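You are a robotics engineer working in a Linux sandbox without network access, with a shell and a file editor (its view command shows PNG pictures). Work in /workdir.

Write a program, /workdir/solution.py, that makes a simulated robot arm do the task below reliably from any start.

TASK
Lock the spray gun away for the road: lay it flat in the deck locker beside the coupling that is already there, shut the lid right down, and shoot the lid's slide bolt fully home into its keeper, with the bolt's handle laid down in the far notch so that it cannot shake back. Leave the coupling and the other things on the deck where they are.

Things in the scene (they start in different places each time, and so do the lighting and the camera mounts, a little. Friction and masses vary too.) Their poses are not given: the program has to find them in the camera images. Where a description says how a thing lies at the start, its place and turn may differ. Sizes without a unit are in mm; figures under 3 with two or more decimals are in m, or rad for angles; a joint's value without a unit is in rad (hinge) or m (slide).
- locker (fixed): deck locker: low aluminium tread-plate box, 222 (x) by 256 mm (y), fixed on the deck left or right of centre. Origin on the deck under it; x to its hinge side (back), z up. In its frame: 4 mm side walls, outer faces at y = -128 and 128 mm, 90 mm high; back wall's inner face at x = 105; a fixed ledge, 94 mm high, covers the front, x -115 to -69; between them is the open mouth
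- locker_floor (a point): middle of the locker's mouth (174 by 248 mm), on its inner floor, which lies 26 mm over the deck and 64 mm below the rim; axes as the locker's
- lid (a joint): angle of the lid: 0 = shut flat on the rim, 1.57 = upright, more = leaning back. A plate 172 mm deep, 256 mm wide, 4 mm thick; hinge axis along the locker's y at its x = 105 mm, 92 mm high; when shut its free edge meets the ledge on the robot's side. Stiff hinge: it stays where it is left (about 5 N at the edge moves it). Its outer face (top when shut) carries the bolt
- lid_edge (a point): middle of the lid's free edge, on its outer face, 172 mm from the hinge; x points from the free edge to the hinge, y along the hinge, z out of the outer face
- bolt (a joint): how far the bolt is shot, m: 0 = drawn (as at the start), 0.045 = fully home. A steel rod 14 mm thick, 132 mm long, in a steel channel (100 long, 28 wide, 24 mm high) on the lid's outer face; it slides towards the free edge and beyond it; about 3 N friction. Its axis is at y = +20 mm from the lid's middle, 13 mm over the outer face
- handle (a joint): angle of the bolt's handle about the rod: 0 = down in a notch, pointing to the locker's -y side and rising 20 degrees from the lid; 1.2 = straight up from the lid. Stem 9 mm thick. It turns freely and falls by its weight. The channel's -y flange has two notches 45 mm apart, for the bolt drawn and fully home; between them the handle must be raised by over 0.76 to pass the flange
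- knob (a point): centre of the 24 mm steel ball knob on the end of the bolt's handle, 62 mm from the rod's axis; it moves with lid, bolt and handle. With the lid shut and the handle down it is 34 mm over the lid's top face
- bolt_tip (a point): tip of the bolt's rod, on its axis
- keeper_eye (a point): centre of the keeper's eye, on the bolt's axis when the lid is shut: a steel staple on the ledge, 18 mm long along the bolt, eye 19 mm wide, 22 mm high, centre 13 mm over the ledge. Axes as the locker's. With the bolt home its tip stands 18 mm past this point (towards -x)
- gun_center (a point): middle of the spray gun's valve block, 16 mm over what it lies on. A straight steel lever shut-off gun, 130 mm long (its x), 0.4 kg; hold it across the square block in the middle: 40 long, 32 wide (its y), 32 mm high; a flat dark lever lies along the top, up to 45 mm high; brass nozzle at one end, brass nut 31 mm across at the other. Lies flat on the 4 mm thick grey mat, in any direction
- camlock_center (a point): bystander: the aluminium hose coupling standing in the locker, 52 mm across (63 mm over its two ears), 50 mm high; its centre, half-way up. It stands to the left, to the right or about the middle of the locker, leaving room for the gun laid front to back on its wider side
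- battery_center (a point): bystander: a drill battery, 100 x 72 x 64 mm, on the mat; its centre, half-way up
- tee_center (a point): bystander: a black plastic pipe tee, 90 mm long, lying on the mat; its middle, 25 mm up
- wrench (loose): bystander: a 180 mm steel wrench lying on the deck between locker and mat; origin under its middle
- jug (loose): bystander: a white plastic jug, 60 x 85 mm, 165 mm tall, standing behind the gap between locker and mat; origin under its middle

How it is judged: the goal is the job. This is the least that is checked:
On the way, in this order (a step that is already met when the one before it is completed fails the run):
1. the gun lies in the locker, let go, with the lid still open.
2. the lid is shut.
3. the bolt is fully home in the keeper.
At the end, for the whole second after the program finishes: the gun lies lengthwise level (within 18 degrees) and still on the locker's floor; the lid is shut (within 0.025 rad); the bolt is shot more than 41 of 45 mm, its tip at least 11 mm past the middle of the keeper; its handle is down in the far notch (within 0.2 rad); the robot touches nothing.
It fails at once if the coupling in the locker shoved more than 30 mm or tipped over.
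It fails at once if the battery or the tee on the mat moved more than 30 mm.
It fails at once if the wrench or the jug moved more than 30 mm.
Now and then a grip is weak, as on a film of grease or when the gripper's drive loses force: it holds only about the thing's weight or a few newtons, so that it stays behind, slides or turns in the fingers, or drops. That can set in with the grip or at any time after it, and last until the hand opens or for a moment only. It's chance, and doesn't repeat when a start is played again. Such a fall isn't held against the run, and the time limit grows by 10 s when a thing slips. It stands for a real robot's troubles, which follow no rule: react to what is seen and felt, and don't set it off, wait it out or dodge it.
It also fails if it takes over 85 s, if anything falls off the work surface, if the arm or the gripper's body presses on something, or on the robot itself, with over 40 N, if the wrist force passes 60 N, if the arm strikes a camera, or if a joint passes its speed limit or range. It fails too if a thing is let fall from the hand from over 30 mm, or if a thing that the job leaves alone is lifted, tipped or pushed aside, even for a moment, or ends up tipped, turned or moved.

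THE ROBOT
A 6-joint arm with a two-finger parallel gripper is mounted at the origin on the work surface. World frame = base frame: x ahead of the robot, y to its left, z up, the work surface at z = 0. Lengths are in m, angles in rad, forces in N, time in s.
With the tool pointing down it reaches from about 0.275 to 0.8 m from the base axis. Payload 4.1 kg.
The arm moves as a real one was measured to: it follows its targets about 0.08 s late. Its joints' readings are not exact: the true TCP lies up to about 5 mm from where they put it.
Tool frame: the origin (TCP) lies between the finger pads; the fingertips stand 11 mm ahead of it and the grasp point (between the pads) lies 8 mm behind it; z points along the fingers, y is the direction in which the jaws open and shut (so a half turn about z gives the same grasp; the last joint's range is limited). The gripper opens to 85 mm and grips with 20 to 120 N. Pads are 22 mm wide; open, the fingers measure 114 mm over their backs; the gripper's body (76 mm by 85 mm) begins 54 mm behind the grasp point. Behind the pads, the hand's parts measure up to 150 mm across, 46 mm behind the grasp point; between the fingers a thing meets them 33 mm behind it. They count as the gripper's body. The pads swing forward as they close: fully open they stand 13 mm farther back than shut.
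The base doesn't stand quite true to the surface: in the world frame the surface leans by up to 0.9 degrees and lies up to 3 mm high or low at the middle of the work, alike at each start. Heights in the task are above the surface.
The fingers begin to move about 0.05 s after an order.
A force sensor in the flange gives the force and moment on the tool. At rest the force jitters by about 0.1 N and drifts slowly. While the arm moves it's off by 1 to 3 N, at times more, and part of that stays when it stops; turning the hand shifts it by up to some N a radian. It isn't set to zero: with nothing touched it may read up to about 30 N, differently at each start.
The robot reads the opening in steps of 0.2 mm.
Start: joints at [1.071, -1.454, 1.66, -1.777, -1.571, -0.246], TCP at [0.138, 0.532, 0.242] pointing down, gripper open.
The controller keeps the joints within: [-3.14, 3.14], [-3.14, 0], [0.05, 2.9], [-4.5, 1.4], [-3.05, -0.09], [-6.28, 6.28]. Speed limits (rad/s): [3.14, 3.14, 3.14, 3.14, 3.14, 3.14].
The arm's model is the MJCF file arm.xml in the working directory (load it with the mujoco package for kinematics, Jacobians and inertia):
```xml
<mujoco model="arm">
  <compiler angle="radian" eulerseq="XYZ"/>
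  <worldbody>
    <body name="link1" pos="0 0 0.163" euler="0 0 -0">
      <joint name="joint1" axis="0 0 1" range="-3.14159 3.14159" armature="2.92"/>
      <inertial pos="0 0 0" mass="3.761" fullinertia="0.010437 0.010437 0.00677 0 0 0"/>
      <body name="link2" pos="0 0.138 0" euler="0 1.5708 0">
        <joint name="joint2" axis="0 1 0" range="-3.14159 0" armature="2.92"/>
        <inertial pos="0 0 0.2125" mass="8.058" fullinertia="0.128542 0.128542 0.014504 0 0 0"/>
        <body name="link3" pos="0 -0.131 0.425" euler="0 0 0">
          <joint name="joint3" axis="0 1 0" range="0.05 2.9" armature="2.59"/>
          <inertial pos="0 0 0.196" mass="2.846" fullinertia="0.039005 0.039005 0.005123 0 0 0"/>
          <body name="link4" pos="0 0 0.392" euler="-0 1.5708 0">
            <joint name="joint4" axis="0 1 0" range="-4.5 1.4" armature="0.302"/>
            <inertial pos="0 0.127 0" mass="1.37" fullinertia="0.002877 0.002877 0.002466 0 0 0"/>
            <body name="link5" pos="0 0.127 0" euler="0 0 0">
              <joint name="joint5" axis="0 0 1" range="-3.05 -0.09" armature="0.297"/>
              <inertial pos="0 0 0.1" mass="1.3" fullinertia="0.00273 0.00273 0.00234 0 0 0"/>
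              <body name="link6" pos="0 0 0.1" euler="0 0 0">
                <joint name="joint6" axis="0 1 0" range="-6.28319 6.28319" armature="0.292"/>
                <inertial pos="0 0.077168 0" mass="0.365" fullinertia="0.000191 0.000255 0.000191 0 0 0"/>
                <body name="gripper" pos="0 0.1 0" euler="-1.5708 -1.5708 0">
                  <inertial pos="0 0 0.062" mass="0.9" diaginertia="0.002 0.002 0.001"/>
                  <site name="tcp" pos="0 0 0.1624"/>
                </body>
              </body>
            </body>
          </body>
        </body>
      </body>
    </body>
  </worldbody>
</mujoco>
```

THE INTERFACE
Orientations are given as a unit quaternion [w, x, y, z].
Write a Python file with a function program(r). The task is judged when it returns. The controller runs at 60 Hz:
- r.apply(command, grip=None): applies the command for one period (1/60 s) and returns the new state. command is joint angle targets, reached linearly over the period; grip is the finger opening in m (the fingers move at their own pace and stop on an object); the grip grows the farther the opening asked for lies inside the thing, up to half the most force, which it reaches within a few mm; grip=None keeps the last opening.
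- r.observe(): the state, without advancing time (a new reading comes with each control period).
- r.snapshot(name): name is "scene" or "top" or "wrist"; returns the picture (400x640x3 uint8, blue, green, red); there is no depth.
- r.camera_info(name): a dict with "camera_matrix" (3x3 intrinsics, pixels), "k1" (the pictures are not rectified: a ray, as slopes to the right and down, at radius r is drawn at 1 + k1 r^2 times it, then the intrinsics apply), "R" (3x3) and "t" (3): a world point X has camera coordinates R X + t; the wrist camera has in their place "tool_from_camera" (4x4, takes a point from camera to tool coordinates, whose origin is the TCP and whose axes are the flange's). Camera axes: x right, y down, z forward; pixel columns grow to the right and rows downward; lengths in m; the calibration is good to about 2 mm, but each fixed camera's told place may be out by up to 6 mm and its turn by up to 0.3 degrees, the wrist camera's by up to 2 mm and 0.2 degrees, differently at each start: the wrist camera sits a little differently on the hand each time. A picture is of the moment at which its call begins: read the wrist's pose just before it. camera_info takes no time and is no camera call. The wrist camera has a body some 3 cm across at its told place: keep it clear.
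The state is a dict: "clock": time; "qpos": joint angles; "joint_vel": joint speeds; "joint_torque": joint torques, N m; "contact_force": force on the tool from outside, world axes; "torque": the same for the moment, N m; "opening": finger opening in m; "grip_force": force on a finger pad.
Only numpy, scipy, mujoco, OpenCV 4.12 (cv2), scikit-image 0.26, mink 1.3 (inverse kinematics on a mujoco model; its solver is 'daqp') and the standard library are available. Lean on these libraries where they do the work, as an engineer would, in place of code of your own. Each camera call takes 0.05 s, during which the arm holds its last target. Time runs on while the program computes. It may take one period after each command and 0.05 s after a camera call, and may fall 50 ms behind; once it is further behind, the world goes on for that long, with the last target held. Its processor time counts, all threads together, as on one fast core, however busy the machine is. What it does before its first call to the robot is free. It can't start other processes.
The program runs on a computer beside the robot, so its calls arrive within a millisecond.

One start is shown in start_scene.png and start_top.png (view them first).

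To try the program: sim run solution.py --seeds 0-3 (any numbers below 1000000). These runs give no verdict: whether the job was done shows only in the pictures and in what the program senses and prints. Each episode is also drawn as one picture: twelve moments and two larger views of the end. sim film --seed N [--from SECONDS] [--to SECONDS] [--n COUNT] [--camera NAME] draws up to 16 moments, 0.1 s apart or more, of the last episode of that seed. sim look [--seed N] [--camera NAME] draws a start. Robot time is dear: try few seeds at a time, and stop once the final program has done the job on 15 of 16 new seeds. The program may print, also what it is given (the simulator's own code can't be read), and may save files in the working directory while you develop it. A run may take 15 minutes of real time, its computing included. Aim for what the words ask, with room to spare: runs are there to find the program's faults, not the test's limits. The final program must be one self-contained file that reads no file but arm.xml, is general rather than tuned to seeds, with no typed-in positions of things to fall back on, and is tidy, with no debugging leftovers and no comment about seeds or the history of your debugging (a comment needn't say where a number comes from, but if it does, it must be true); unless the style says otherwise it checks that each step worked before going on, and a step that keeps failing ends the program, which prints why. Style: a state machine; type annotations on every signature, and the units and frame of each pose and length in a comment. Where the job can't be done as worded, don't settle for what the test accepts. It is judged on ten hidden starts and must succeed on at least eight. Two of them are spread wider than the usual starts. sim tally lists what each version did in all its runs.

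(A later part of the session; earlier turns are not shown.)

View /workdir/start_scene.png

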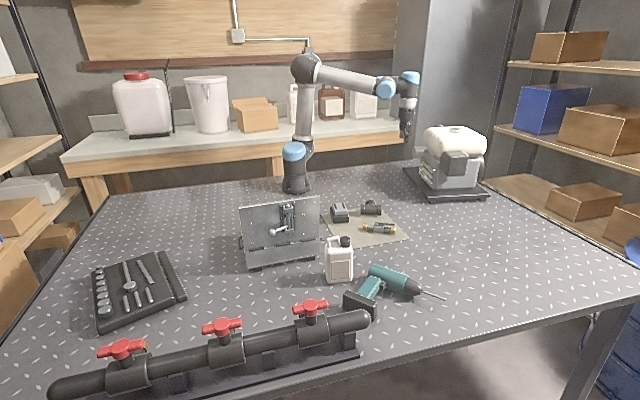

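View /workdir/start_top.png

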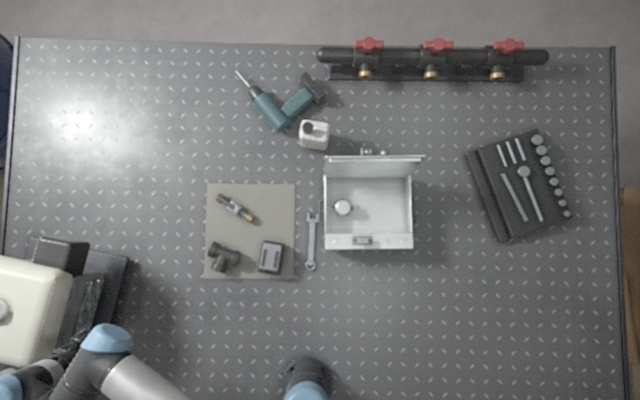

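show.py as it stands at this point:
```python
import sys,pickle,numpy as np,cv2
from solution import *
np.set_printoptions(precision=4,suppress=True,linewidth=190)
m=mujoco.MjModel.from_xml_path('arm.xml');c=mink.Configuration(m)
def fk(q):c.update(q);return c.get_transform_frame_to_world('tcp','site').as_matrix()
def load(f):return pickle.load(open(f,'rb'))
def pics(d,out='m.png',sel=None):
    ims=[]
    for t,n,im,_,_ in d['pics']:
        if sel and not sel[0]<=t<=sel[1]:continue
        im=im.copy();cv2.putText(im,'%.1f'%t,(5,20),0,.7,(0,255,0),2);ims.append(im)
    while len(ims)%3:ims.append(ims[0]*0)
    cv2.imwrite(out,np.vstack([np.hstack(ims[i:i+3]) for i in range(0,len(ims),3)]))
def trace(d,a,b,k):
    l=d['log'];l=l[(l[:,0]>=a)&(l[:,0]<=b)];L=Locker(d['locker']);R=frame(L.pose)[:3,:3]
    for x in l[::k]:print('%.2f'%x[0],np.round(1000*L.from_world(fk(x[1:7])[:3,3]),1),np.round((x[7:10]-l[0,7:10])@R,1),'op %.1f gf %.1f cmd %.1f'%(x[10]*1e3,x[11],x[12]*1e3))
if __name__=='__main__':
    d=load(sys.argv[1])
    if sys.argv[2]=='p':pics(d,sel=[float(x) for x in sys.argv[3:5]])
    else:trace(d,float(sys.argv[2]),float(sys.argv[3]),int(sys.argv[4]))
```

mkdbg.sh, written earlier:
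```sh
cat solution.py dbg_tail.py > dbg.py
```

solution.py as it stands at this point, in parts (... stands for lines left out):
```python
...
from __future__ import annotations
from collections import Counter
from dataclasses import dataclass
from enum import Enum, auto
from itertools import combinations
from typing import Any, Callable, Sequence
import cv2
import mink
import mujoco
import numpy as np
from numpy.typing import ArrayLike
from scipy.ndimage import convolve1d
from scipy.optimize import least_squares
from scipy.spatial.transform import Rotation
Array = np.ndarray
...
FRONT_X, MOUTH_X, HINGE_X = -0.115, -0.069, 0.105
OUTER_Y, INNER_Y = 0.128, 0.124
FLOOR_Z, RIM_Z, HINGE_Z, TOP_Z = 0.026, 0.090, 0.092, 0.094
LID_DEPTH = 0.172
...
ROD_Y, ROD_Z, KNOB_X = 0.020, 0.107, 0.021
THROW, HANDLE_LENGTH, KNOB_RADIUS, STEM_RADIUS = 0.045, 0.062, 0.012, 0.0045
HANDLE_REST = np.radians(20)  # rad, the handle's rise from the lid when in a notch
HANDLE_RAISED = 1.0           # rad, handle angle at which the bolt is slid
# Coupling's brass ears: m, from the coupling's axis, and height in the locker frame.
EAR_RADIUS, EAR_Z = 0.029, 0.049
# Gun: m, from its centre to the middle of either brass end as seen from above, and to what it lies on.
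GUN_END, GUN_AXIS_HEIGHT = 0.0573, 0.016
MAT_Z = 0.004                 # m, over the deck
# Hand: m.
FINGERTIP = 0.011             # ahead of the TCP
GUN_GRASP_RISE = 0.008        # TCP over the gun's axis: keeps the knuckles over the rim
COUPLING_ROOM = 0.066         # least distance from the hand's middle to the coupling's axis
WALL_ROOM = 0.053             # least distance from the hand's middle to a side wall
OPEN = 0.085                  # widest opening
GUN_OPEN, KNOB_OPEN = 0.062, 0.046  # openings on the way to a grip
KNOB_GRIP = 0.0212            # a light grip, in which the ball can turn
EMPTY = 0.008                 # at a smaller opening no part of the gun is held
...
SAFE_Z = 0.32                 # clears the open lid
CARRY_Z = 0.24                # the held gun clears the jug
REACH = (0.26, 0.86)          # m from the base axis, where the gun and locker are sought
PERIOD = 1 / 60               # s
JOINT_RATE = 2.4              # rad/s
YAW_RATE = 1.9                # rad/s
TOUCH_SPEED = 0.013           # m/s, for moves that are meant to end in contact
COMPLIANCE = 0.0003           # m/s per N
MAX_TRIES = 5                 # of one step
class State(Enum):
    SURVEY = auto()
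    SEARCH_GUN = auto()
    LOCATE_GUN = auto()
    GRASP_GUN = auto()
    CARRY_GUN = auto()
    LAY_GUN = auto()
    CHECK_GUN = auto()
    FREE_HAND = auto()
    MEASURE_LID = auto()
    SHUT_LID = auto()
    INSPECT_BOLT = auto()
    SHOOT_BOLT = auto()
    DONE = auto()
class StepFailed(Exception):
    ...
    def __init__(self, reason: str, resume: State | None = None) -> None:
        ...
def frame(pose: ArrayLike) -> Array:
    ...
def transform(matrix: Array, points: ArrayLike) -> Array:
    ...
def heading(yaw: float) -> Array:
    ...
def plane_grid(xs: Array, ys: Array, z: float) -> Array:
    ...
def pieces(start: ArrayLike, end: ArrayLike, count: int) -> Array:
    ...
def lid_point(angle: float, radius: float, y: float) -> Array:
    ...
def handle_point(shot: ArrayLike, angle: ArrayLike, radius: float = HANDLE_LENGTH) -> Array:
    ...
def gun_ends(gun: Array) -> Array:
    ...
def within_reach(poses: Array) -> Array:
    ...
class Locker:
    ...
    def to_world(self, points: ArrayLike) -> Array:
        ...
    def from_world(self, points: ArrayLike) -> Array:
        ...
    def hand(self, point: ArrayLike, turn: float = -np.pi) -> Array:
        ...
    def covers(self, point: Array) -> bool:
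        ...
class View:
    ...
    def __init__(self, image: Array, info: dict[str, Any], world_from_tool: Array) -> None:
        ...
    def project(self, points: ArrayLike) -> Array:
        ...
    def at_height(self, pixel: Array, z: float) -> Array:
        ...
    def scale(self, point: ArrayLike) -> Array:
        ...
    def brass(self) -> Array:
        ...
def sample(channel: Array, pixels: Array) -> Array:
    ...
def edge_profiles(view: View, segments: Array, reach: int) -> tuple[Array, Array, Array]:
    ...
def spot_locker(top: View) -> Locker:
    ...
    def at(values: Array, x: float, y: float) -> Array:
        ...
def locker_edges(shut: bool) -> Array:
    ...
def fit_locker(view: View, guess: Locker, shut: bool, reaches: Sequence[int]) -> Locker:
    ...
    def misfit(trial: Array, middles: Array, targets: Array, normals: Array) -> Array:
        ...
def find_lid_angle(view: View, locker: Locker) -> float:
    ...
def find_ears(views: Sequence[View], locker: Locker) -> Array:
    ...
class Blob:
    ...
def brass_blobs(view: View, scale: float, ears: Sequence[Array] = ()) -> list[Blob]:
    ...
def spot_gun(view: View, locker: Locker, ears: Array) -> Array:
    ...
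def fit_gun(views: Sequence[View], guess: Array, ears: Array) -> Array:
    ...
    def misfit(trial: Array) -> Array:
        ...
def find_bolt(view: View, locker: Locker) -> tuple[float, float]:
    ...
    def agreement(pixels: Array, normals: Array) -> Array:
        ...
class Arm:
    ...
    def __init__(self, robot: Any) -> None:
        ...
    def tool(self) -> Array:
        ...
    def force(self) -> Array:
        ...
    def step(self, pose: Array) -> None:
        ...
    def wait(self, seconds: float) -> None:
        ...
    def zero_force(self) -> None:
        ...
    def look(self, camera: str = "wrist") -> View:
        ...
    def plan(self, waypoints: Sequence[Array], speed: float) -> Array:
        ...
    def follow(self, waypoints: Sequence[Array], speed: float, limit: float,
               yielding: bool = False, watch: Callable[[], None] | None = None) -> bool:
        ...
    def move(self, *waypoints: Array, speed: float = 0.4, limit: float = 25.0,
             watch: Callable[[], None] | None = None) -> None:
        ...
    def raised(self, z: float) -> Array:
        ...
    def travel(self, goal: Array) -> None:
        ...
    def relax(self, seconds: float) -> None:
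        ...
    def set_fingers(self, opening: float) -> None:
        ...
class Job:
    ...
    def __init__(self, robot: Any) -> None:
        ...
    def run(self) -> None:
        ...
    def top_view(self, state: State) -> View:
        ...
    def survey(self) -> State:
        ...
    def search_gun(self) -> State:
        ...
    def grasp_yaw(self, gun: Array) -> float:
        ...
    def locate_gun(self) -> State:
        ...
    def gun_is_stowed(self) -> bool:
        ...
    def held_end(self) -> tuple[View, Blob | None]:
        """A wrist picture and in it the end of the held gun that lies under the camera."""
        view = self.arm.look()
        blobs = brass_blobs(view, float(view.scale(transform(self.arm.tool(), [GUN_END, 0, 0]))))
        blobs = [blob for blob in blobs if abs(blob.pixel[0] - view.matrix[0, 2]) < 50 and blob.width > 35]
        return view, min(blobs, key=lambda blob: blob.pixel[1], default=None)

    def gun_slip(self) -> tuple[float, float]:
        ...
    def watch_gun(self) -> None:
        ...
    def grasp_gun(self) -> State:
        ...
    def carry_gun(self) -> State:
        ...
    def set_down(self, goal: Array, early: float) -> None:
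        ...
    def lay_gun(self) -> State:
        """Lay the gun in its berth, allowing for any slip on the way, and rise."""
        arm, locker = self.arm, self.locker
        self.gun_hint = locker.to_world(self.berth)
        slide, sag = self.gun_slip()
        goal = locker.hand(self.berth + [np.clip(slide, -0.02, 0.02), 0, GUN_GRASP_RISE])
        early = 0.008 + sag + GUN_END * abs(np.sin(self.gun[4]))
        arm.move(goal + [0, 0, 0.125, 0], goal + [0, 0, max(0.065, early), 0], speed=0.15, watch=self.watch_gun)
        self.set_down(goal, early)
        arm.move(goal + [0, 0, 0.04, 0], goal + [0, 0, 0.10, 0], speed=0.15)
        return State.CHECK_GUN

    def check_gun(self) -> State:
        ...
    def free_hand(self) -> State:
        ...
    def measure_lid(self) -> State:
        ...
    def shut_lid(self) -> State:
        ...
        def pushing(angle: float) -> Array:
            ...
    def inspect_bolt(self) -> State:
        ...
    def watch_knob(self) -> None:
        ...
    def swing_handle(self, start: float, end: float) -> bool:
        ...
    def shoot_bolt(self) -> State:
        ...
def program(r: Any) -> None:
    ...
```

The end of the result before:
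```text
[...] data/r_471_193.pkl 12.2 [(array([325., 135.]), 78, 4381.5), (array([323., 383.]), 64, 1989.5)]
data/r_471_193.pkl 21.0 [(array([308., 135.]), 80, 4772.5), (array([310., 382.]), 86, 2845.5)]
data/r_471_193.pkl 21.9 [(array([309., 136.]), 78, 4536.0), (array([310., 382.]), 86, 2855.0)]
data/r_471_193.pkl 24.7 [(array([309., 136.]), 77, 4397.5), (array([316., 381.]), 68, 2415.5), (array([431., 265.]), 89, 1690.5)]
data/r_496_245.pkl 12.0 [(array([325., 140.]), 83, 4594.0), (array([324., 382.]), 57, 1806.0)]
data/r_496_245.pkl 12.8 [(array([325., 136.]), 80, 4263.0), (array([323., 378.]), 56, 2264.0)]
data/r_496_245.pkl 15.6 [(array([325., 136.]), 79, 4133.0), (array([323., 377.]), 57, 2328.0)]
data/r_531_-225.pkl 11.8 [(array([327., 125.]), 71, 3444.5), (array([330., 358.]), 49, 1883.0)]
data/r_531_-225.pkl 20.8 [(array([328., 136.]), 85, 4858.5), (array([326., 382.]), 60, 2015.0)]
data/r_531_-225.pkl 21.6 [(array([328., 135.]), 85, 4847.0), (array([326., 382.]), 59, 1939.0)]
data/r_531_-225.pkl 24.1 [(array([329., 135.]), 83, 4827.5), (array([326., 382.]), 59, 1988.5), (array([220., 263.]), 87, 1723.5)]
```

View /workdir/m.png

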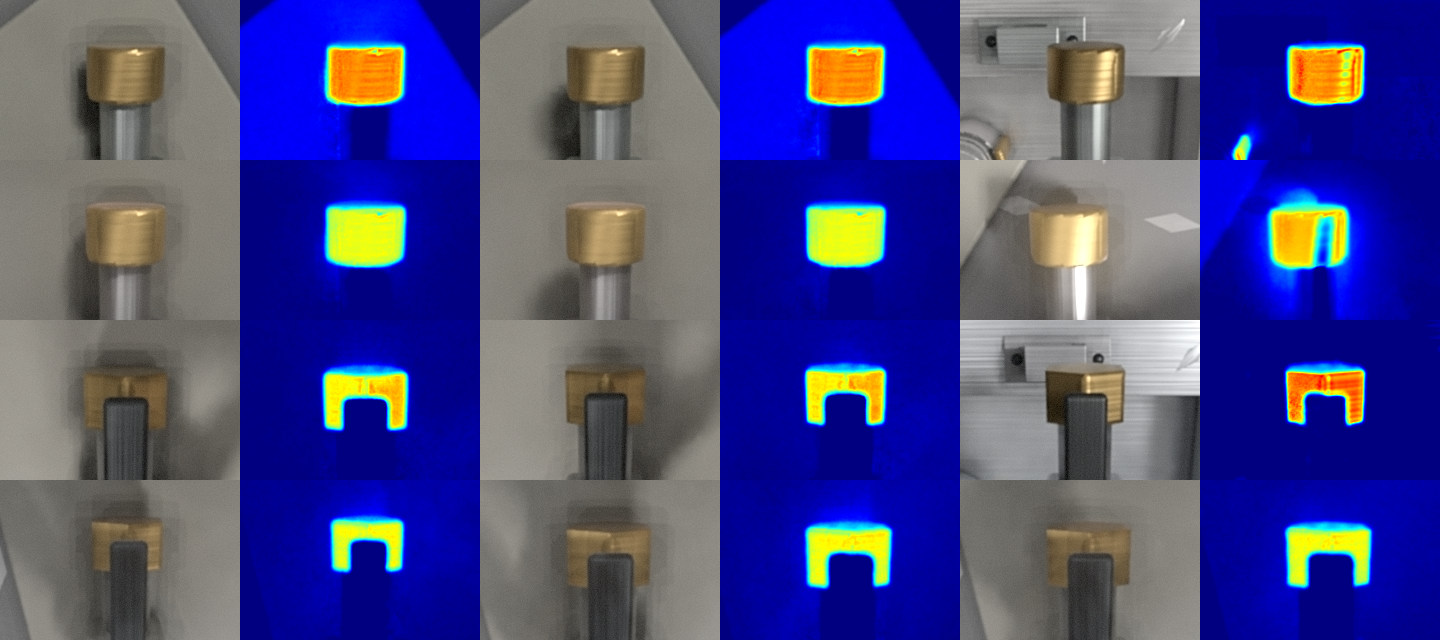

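```bash
cd /workdir; python - <<'E'
s=open('solution.py').read()
def rep(a,b):
    global s
    assert s.count(a)==1,a
    s=s.replace(a,b)
rep("[GUN_END, 0, 0]))))\n","[GUN_END, 0, 0]))), self.ears)\n")
rep("""        goal = locker.hand(self.berth + [np.clip(slide, -0.02, 0.02), 0, GUN_GRASP_RISE])
""","""        # The allowance stays within the room that the gun has lengthwise in the mouth.
        x = np.clip(self.berth[0] + slide, MOUTH_X + GUN_ROOM, HINGE_X - GUN_ROOM)
        goal = locker.hand([x, self.berth[1], self.berth[2] + GUN_GRASP_RISE])
""")
rep("MAT_Z = 0.004 ","GUN_ROOM = 0.072              # m, least distance from its centre to a wall ahead of it\nMAT_Z = 0.004 ")
open('solution.py','w').write(s)
E
rm data/r_*; sh mkdbg.sh
mk(){ cat dbg.py > $1.py; cat >> $1.py <<E
def inject(t,g,marks):
    for name,a,b,v in $2:
        m=[x for x,n in marks if n==name]
        if m and a<t-m[0]<b and g<v: return v
    return g
_gg=Job.grasp_gun
def _g2(self):
    if self.tries[State.GRASP_GUN]==1: self.gun[:3]+=$3*heading(self.grasp_yaw(self.gun))
    return _gg(self)
Job.grasp_gun=_g2
E
}
mk i1 "[('carry_gun',0.8,1.5,.03192)]" 0.014
mk i2 "[('carry_gun',0.8,1.5,.03192)]" -0.014
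mk i3 "[('carry_gun',2.0,2.3,.04)]" 0
sim run i1.py --seeds 101 > o1 & sim run i2.py --seeds 104 >o2 & sim run i3.py --seeds 102 >o3 &  wait; cat o1 o2 o3
```

```text
seed 101: ran (66.65 s, 0.13 s of it while the program computed)
  peaks (forces smoothed over 0.04 s; joint_speed as a share of its limit): {'wrist_N': 11.1, 'joint_speed': 0.61}
  printed:
    4.5 survey (array([ 0.4207, -0.2882,  0.0069,  0.0585]), array([ 0.005, -0.039]), array([0.024, 0.049]))
    9.0 locate_gun [0.4289 0.2042 0.0177 2.1552 0.0153]
    12.6 gun_slip [-0.0008  0.0037]
    12.6 grasp_gun (0.030751, 60)
    14.3 s: CARRY_GUN failed: the gun slipped out of the fingers
    14.9 free_hand 
    18.1 locate_gun [ 0.4593  0.0425  0.019   2.9654 -0.0205]
    21.6 gun_slip [0.0001 0.    ]
    21.6 grasp_gun (0.039606, 60)
    23.8 carry_gun 
    24.0 gun_slip [0.0134 0.0361]
    31.3 lay_gun 
    33.1 s: CHECK_GUN failed: the gun does not lie flat on the locker's floor
    36.1 locate_gun [ 0.4497 -0.2416  0.0515  0.0305  0.2854]
    39.7 gun_slip [0.0389 0.0674]
    39.7 s: GRASP_GUN failed: the gun slid or turned in the fingers as it was lifted
    43.7 free_hand 
    46.9 locate_gun [ 0.4498 -0.2456  0.0514  0.0297  0.2904]
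    50.5 gun_slip [0.0354 0.0633]
    50.5 s: GRASP_GUN failed: the gun slid or turned in the fingers as it was lifted
    54.5 free_hand 
    57.7 locate_gun [ 0.4499 -0.2496  0.0513  0.0311  0.2937]
    61.4 gun_slip [0.0508 0.0698]
    61.4 s: GRASP_GUN failed: the gun slid or turned in the fingers as it was lifted
    65.3 free_hand 
    Giving up after 5 tries of LOCATE_GUN. Last: GRASP_GUN failed: the gun slid or turned in the fingers as it was lifted
    data/r_420_-288.pkl
seed 101 drawn, picture: /workdir/pics/film_22_101.png
1 run
seed 104: ran (61.93 s, 0.06 s of it while the program computed)
  peaks (forces smoothed over 0.04 s; joint_speed as a share of its limit): {'wrist_N': 16.11, 'joint_speed': 0.73}
  printed:
    4.6 survey (array([ 0.5554,  0.2781,  0.    , -0.2036]), array([ 0.036, -0.068]), array([0.012 , 0.0345]))
    9.4 locate_gun [ 0.5702 -0.2656  0.0241  2.1602 -0.042 ]
    13.0 gun_slip [-0.0002  0.0016]
    13.0 grasp_gun (0.030429, 61)
    14.8 s: CARRY_GUN failed: the gun slipped out of the fingers
    15.4 free_hand 
    19.0 locate_gun [ 0.5447 -0.0831  0.0195  2.3208 -0.0087]
    22.3 s: GRASP_GUN failed: the gun slipped out of the fingers
    23.6 free_hand 
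    27.4 locate_gun [ 0.5354 -0.0738  0.0164  2.6124  0.0121]
    30.8 gun_slip [-0.0005  0.0046]
    30.8 grasp_gun (0.039606, 61)
    33.4 carry_gun 
    33.6 gun_slip [-0.0007  0.0095]
    39.1 lay_gun 
    40.9 check_gun (array([0.0117, 0.0394, 0.0366]), array([-0.0204,  0.0018]))
    41.9 measure_lid 1.49
    47.6 shut_lid 0.0
    50.1 inspect_bolt [0.0009 0.02  ]
    59.2 shoot_bolt 
    60.6 inspect_bolt [0.0457 0.02  ]
    60.6 s: the gun is stowed, the lid shut and the bolt home.
    data/r_552_277.pkl
seed 104 drawn, picture: /workdir/pics/film_21_104.png
1 run
seed 102: ran (40.54 s, 0.23 s of it while the program computed)
  peaks (forces smoothed over 0.04 s; joint_speed as a share of its limit): {'wrist_N': 17.49, 'joint_speed': 0.71}
  printed:
    4.7 survey (array([ 0.4982,  0.2483, -0.0014, -0.1077]), array([ 0.032, -0.069]), array([0.012, 0.034]))
    9.3 locate_gun [ 0.403  -0.15    0.0214  2.1081 -0.061 ]
    12.9 gun_slip [-0.0004  0.0034]
    12.9 grasp_gun (0.030751, 60)
    15.4 s: CARRY_GUN failed: the gun slipped out of the fingers
    16.1 free_hand 
    19.3 locate_gun [ 0.5205  0.2554  0.0336 -2.8745 -0.0124]
    20.7 measure_lid 1.5
    26.3 shut_lid 0.00789292929404489
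    28.8 inspect_bolt [0.0002 0.    ]
    37.8 shoot_bolt 
    39.2 inspect_bolt [0.045 0.02 ]
    39.2 s: the gun is stowed, the lid shut and the bolt home.
    data/r_496_245.pkl
seed 102 drawn, picture: /workdir/pics/film_23_102.png
1 run
```

```bash
cd /workdir; python - <<'E'
from show import *
o=[]
for f,a,b in (('data/r_420_-288.pkl',18,40),('data/r_552_277.pkl',18,23)):
    d=load(f);o+=[p for p in d['pics'] if a<p[0]<b]
pics(dict(pics=o))
d=load('data/r_420_-288.pkl');trace(d,24.5,31,12);trace(d,37.5,40,8)
trace(load('data/r_552_277.pkl'),20.5,22.4,6)
E
```

View /workdir/m.png

```text
24.50 [ -0.3  49.1 187.9] [0. 0. 0.] op 39.6 gf 60.0 cmd 0.0
24.70 [ 25.8  49.  175.6] [2.1 0.2 1.4] op 39.6 gf 60.0 cmd 0.0
24.90 [ 32.9  49.1 150.3] [1.4 0.3 1.2] op 39.6 gf 60.0 cmd 0.0
25.10 [ 32.7  49.3 122.2] [0.3 1.2 0.8] op 39.6 gf 60.0 cmd 0.0
25.30 [ 32.8  49.2 114.6] [0.1 0.3 0.7] op 39.6 gf 60.0 cmd 0.0
25.50 [ 32.8  49.2 114.7] [0.5 0.3 0.8] op 39.6 gf 60.0 cmd 0.0
25.70 [ 32.9  49.1 111.4] [0.2 0.2 0.5] op 39.6 gf 60.0 cmd 0.0
25.90 [ 32.9  49.2 101.5] [0.2 0.7 0.4] op 39.6 gf 60.0 cmd 0.0
26.10 [32.8 49.2 95. ] [0.5 0.8 0.3] op 39.6 gf 60.0 cmd 0.0
26.30 [32.9 49.2 93.9] [0.3 0.5 0.4] op 39.6 gf 60.0 cmd 0.0
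26.50 [32.8 49.2 91.3] [0.7 0.6 0.6] op 39.6 gf 60.0 cmd 0.0
26.70 [32.8 49.2 88.7] [0.5 0.6 0.4] op 39.6 gf 60.0 cmd 0.0
26.90 [32.8 49.2 86.1] [-0.1  0.6  1.2] op 39.6 gf 60.0 cmd 0.0
27.10 [32.8 49.2 83.5] [0.7 1.  1.2] op 39.6 gf 60.0 cmd 0.0
27.30 [32.8 49.2 80.9] [0.4 0.3 0.6] op 39.6 gf 60.0 cmd 0.0
27.50 [32.8 49.2 78.3] [0.4 0.7 0.6] op 39.6 gf 60.0 cmd 0.0
27.70 [32.8 49.2 75.7] [0.3 0.5 0.8] op 39.6 gf 60.0 cmd 0.0
27.90 [32.8 49.2 73.1] [0.  0.5 0.7] op 39.6 gf 60.0 cmd 0.0
28.10 [32.8 49.2 70.5] [-0.2  0.3  0.5] op 39.6 gf 60.0 cmd 0.0
28.30 [32.8 49.2 67.9] [0.6 0.5 0.9] op 39.6 gf 60.0 cmd 0.0
28.50 [32.8 49.2 65.3] [0.2 0.7 0.5] op 39.6 gf 60.0 cmd 0.0
28.70 [32.8 49.2 62.7] [0.8 0.1 0.4] op 39.6 gf 60.0 cmd 0.0
28.90 [32.8 49.2 60.1] [0.5 0.4 0.8] op 39.6 gf 60.0 cmd 0.0
29.10 [32.8 49.2 57.5] [0.4 0.7 0.9] op 39.6 gf 60.0 cmd 0.0
29.30 [32.8 49.2 54.9] [0.  0.8 1. ] op 39.6 gf 60.0 cmd 0.0
29.50 [32.8 49.2 52.3] [0.1 0.1 0.4] op 39.6 gf 60.0 cmd 0.0
29.70 [32.8 49.2 49.7] [0.3 0.5 0.7] op 39.6 gf 60.0 cmd 0.0
29.90 [32.8 49.2 47.1] [0.5 0.7 1.1] op 39.6 gf 60.0 cmd 0.0
30.10 [33.1 48.9 45.6] [-0.5  0.8  8.5] op 39.6 gf 60.7 cmd 48.6
30.30 [32.9 49.1 45.5] [0.4 0.7 4.3] op 48.6 gf 0.0 cmd 48.6
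30.50 [32.8 49.2 48.3] [0.  1.  2.8] op 48.6 gf 0.0 cmd 48.6
30.70 [32.9 49.1 72.5] [-0.2  1.7  2.8] op 48.6 gf 0.0 cmd 48.6
30.90 [ 33.   49.  102.6] [ 1.1 -0.6  4.7] op 48.6 gf 0.0 cmd 48.6
37.50 [31.7 44.8 90.2] [0. 0. 0.] op 62.0 gf 0.0 cmd 62.0
37.63 [31.7 44.8 84.2] [ 1.  -0.  -0.1] op 62.0 gf 0.0 cmd 62.0
37.77 [31.7 44.8 78.2] [ 0.4 -0.2  0.3] op 62.0 gf 0.0 cmd 62.0
37.90 [31.7 44.8 72.2] [0.5 0.3 0.1] op 62.0 gf 0.0 cmd 62.0
38.03 [31.7 44.8 66.2] [-0.2  0.4  0.3] op 62.0 gf 0.0 cmd 62.0
38.17 [31.7 44.8 60.2] [ 0.4  0.4 -0.1] op 62.0 gf 0.0 cmd 62.0
38.30 [31.7 44.8 54.5] [ 0.8 -0.2 -0.5] op 62.0 gf 0.0 cmd 62.0
38.43 [31.6 44.8 52.5] [0.1 0.4 0.2] op 62.0 gf 0.0 cmd 0.0
38.57 [31.7 44.9 52.6] [ 0.1  0.2 -0. ] op 43.8 gf 0.0 cmd 0.0
38.70 [31.9 44.4 53. ] [ 0.6 -0.3  5.8] op 38.8 gf 59.5 cmd 0.0
38.83 [31.9 44.4 53. ] [ 0.7 -0.3  5.8] op 38.8 gf 59.5 cmd 0.0
39.02 [32.  44.4 53. ] [ 0.7 -0.3  5.3] op 38.8 gf 59.5 cmd 0.0
39.15 [31.5 45.  54.2] [ 0.1  0.  -5. ] op 38.6 gf 60.4 cmd 0.0
39.28 [31.5 45.  62.7] [ 0.5 -0.7 -4.8] op 38.6 gf 60.4 cmd 0.0
39.42 [31.6 44.9 72.9] [ 0.1  0.1 -3.5] op 38.6 gf 60.4 cmd 0.0
39.55 [31.6 44.9 77.2] [ 0.4  0.4 -4. ] op 38.6 gf 60.4 cmd 0.0
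39.68 [31.6 44.9 77.3] [ 0.4  0.7 -4.6] op 38.6 gf 60.4 cmd 0.0
39.87 [31.5 45.  77.3] [ 0.3  0.6 -4.7] op 38.6 gf 60.4 cmd 0.0
40.00 [31.5 45.  77.3] [ 0.6  0.2 -4.7] op 38.6 gf 60.4 cmd 0.0
20.51 [  64.3 -355.3   58.2] [0. 0. 0.] op 62.0 gf 0.0 cmd 62.0
20.61 [  64.3 -355.3   53.7] [-0.8  0.4 -0.5] op 62.0 gf 0.0 cmd 62.0
20.71 [  64.3 -355.3   49.2] [-0.4 -0.1 -0.1] op 62.0 gf 0.0 cmd 62.0
20.81 [  64.3 -355.3   44.7] [-0.3  0.5 -1.1] op 62.0 gf 0.0 cmd 62.0
20.91 [  64.3 -355.3   40.2] [-0.9 -0.1 -0.2] op 62.0 gf 0.0 cmd 62.0
21.01 [  64.3 -355.3   35.7] [ 0.4  0.2 -0.3] op 62.0 gf 0.0 cmd 62.0
21.11 [  64.2 -355.3   31.6] [ 0.  -0.3  0.4] op 62.0 gf 0.0 cmd 62.0
21.21 [  64.2 -355.3   29.7] [-0.4  0.5 -0.6] op 62.0 gf 0.0 cmd 0.0
21.31 [  64.2 -355.3   29.6] [-0.6  0.2 -0.1] op 53.8 gf 0.0 cmd 0.0
21.41 [  64.4 -355.3   29.7] [-3.8  1.9 14. ] op 39.6 gf 61.0 cmd 0.0
21.51 [  64.6 -355.3   30. ] [0.2 0.1 3.6] op 39.6 gf 60.4 cmd 0.0
21.61 [  64.6 -355.3   29.9] [-0.1  0.3  3.2] op 39.3 gf 60.5 cmd 0.0
21.76 [  64.4 -355.3   29.7] [-0.  -0.2  0.3] op 40.7 gf 11.4 cmd 0.0
21.86 [  64.3 -355.3   29.8] [ 0.5  0.  -1.4] op 40.7 gf 10.9 cmd 0.0
21.96 [  64.1 -355.3   32. ] [-0.2  0.2 -1.8] op 40.7 gf 9.2 cmd 0.0
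22.06 [  64.2 -355.3   38.7] [ 1.   2.  -2.1] op 39.9 gf 1.9 cmd 0.0
22.16 [  64.3 -355.2   46.6] [ 1.1  2.4 -0.6] op 30.4 gf 2.8 cmd 0.0
22.26 [  64.5 -355.2   52.9] [ 0.1  1.7 -0.1] op 14.5 gf 0.5 cmd 0.0
22.36 [  64.9 -355.    55.1] [-0.6 -0.8  0.8] op 0.5 gf 0.1 cmd 0.0
```

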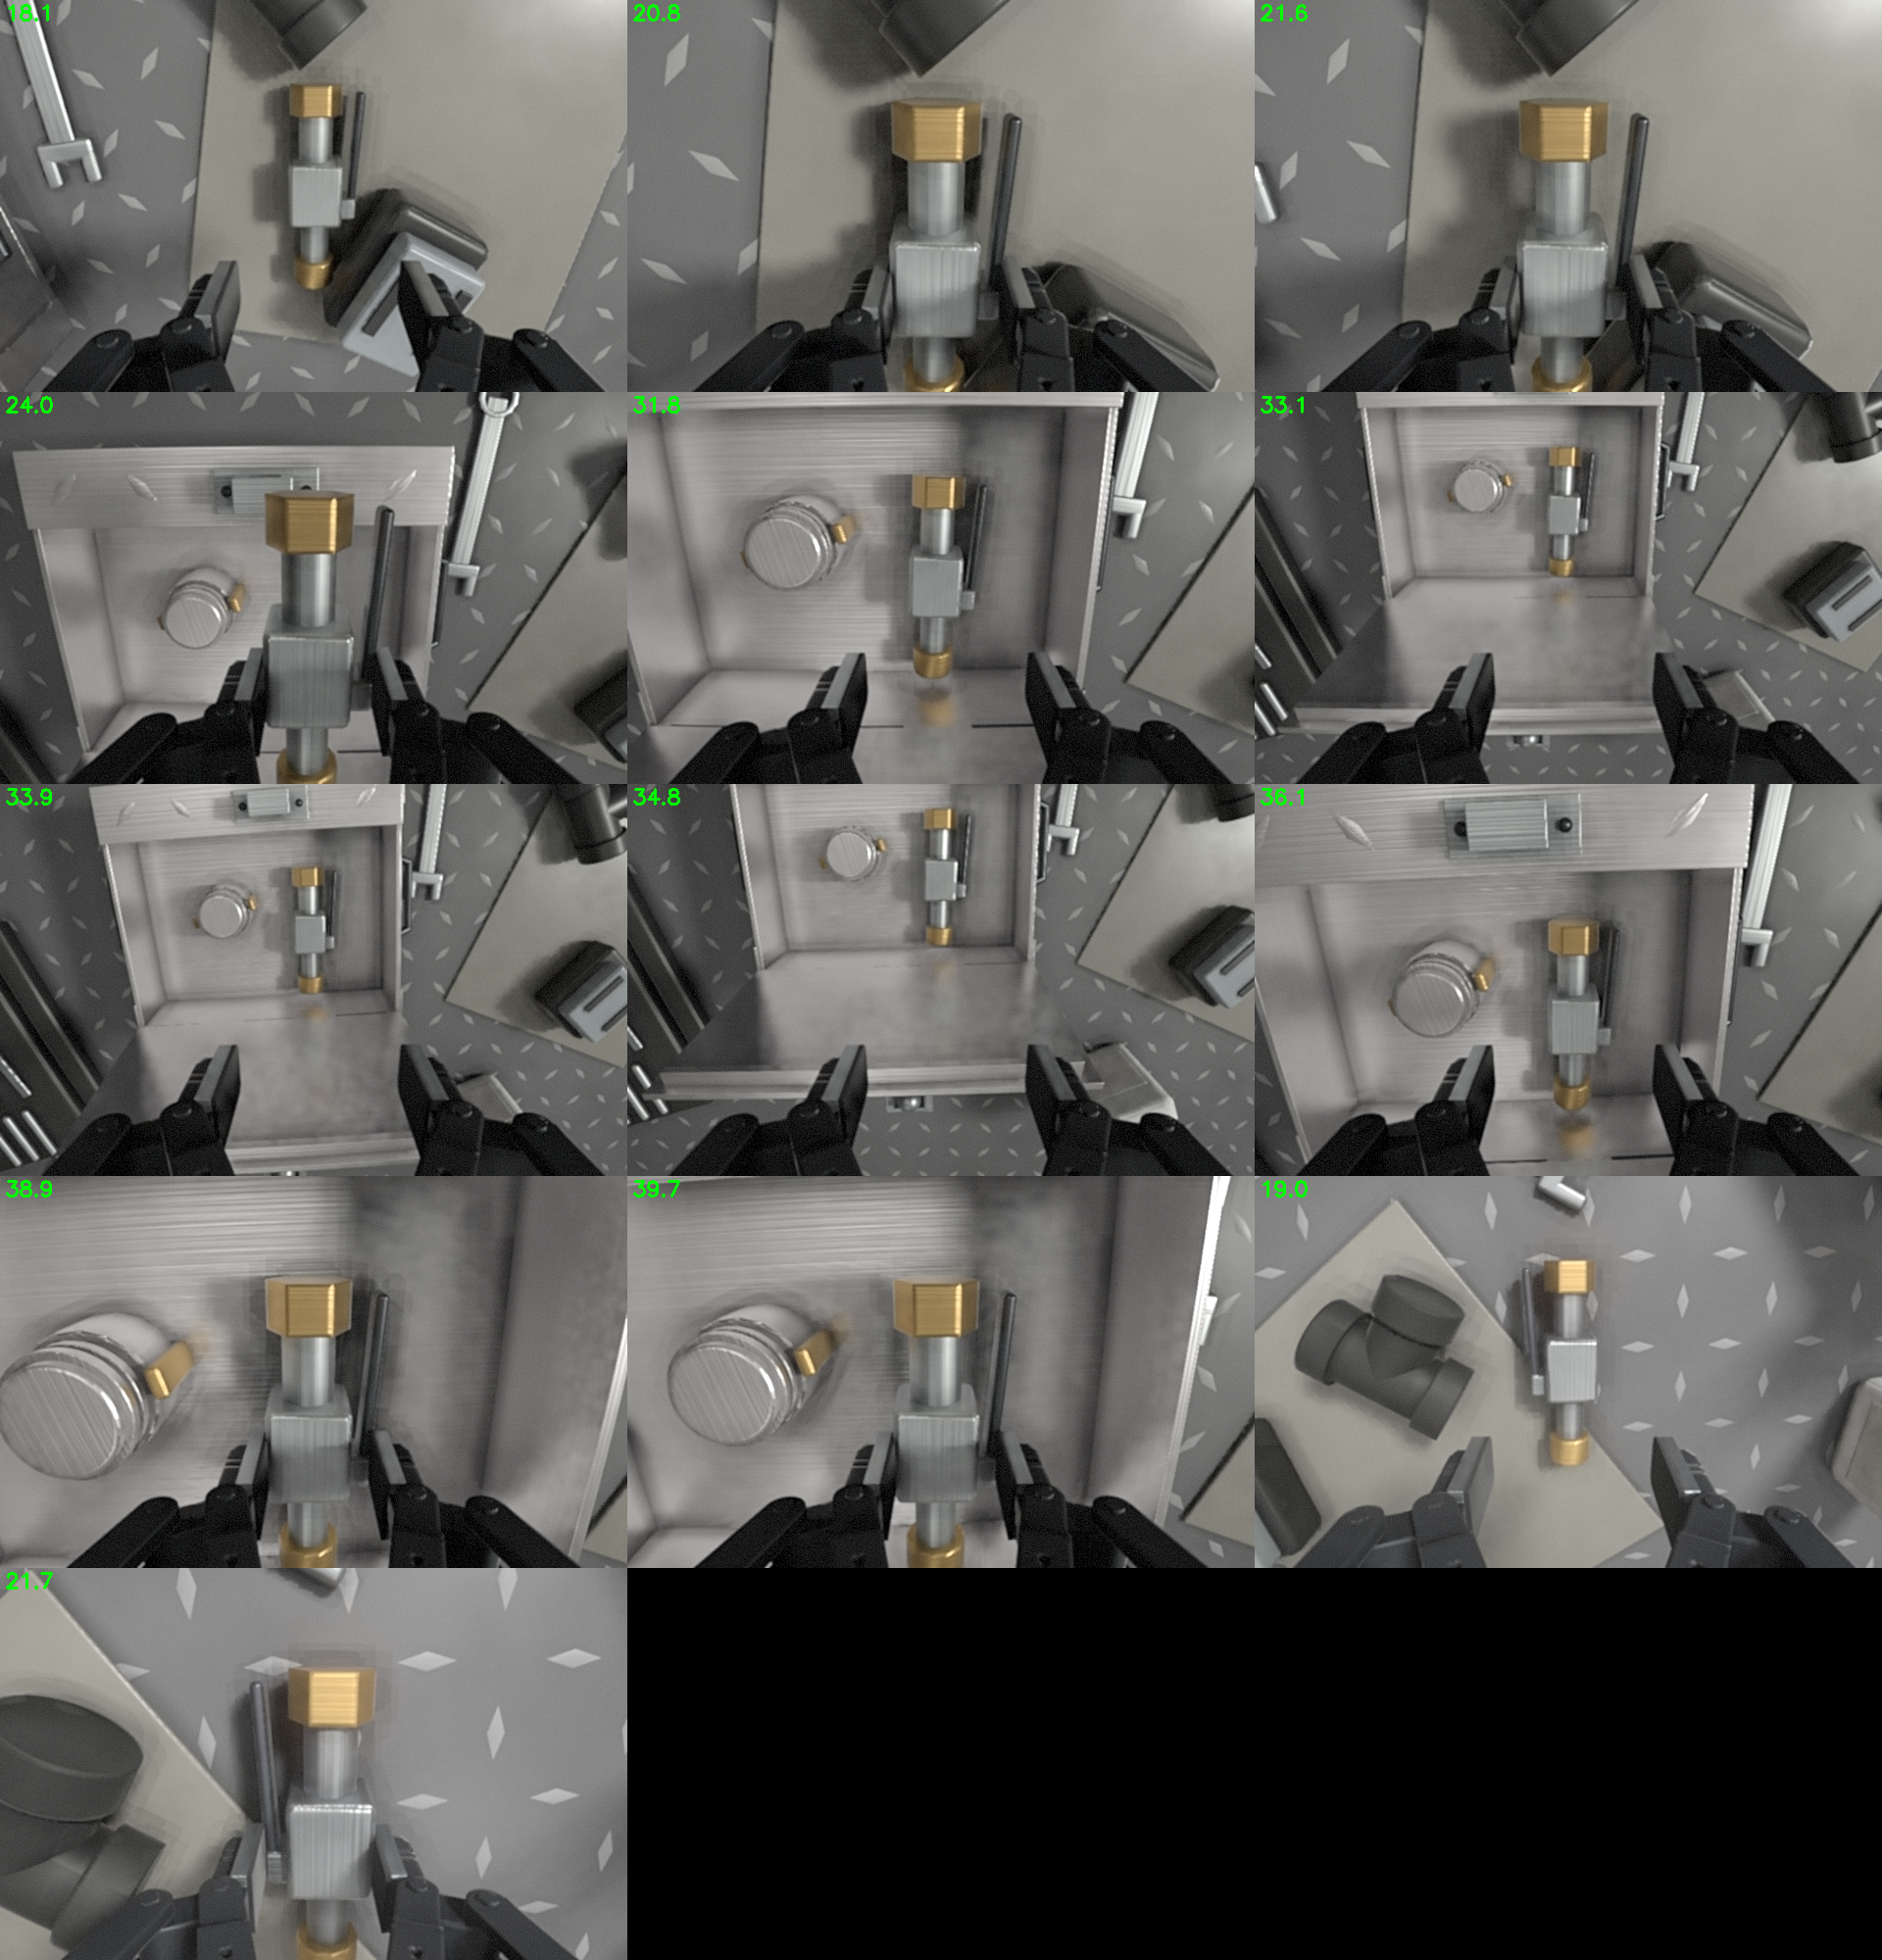

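```bash
cd /workdir; python - <<'E'
from show import *
d=load('data/r_420_-288.pkl');o=[]
for p in d['pics']:
    if round(p[0],1) in (24.0,31.8,33.1,36.1,38.9,39.7):
        v=View(p[2],p[3],fk(p[4]));w=v.brass()
        o.append(cv2.applyColorMap(np.uint8(np.clip(w*500,0,255)),cv2.COLORMAP_JET))
        n,lab,st,ce=cv2.connectedComponentsWithStats(np.uint8(w>.17))
        print(round(p[0],1),[(ce[i].round().tolist(),int(st[i,4]),round(float(np.percentile(w[lab==i],90)),2)) for i in range(1,n) if st[i,4]>10])
cv2.imwrite('m.png',np.vstack([np.hstack(o[:3]),np.hstack(o[3:6])]))
E
```

View /workdir/m.png

```text
24.0 [([315.0, 134.0], 5031, 0.38), ([242.0, 210.0], 329, 0.33), ([163.0, 233.0], 22, 0.23), ([312.0, 388.0], 1136, 0.37)]
31.8 [([317.0, 102.0], 1727, 0.38), ([220.0, 140.0], 460, 0.34), ([117.0, 167.0], 18, 0.2), ([311.0, 276.0], 1052, 0.37), ([316.0, 325.0], 740, 0.28)]
33.1 [([317.0, 66.0], 634, 0.38), ([257.0, 90.0], 102, 0.31), ([199.0, 106.0], 43, 0.27), ([313.0, 178.0], 432, 0.37), ([315.0, 208.0], 13, 0.18)]
36.1 [([324.0, 156.0], 1704, 0.37), ([234.0, 195.0], 476, 0.34), ([138.0, 224.0], 15, 0.21), ([324.0, 316.0], 967, 0.37), ([328.0, 360.0], 707, 0.29)]
38.9 [([314.0, 135.0], 4582, 0.37), ([172.0, 198.0], 1792, 0.36), ([131.0, 221.0], 52, 0.21), ([314.0, 382.0], 1730, 0.37)]
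39.7 [([314.0, 135.0], 4554, 0.37), ([192.0, 179.0], 1329, 0.36), ([314.0, 383.0], 1690, 0.37)]
```

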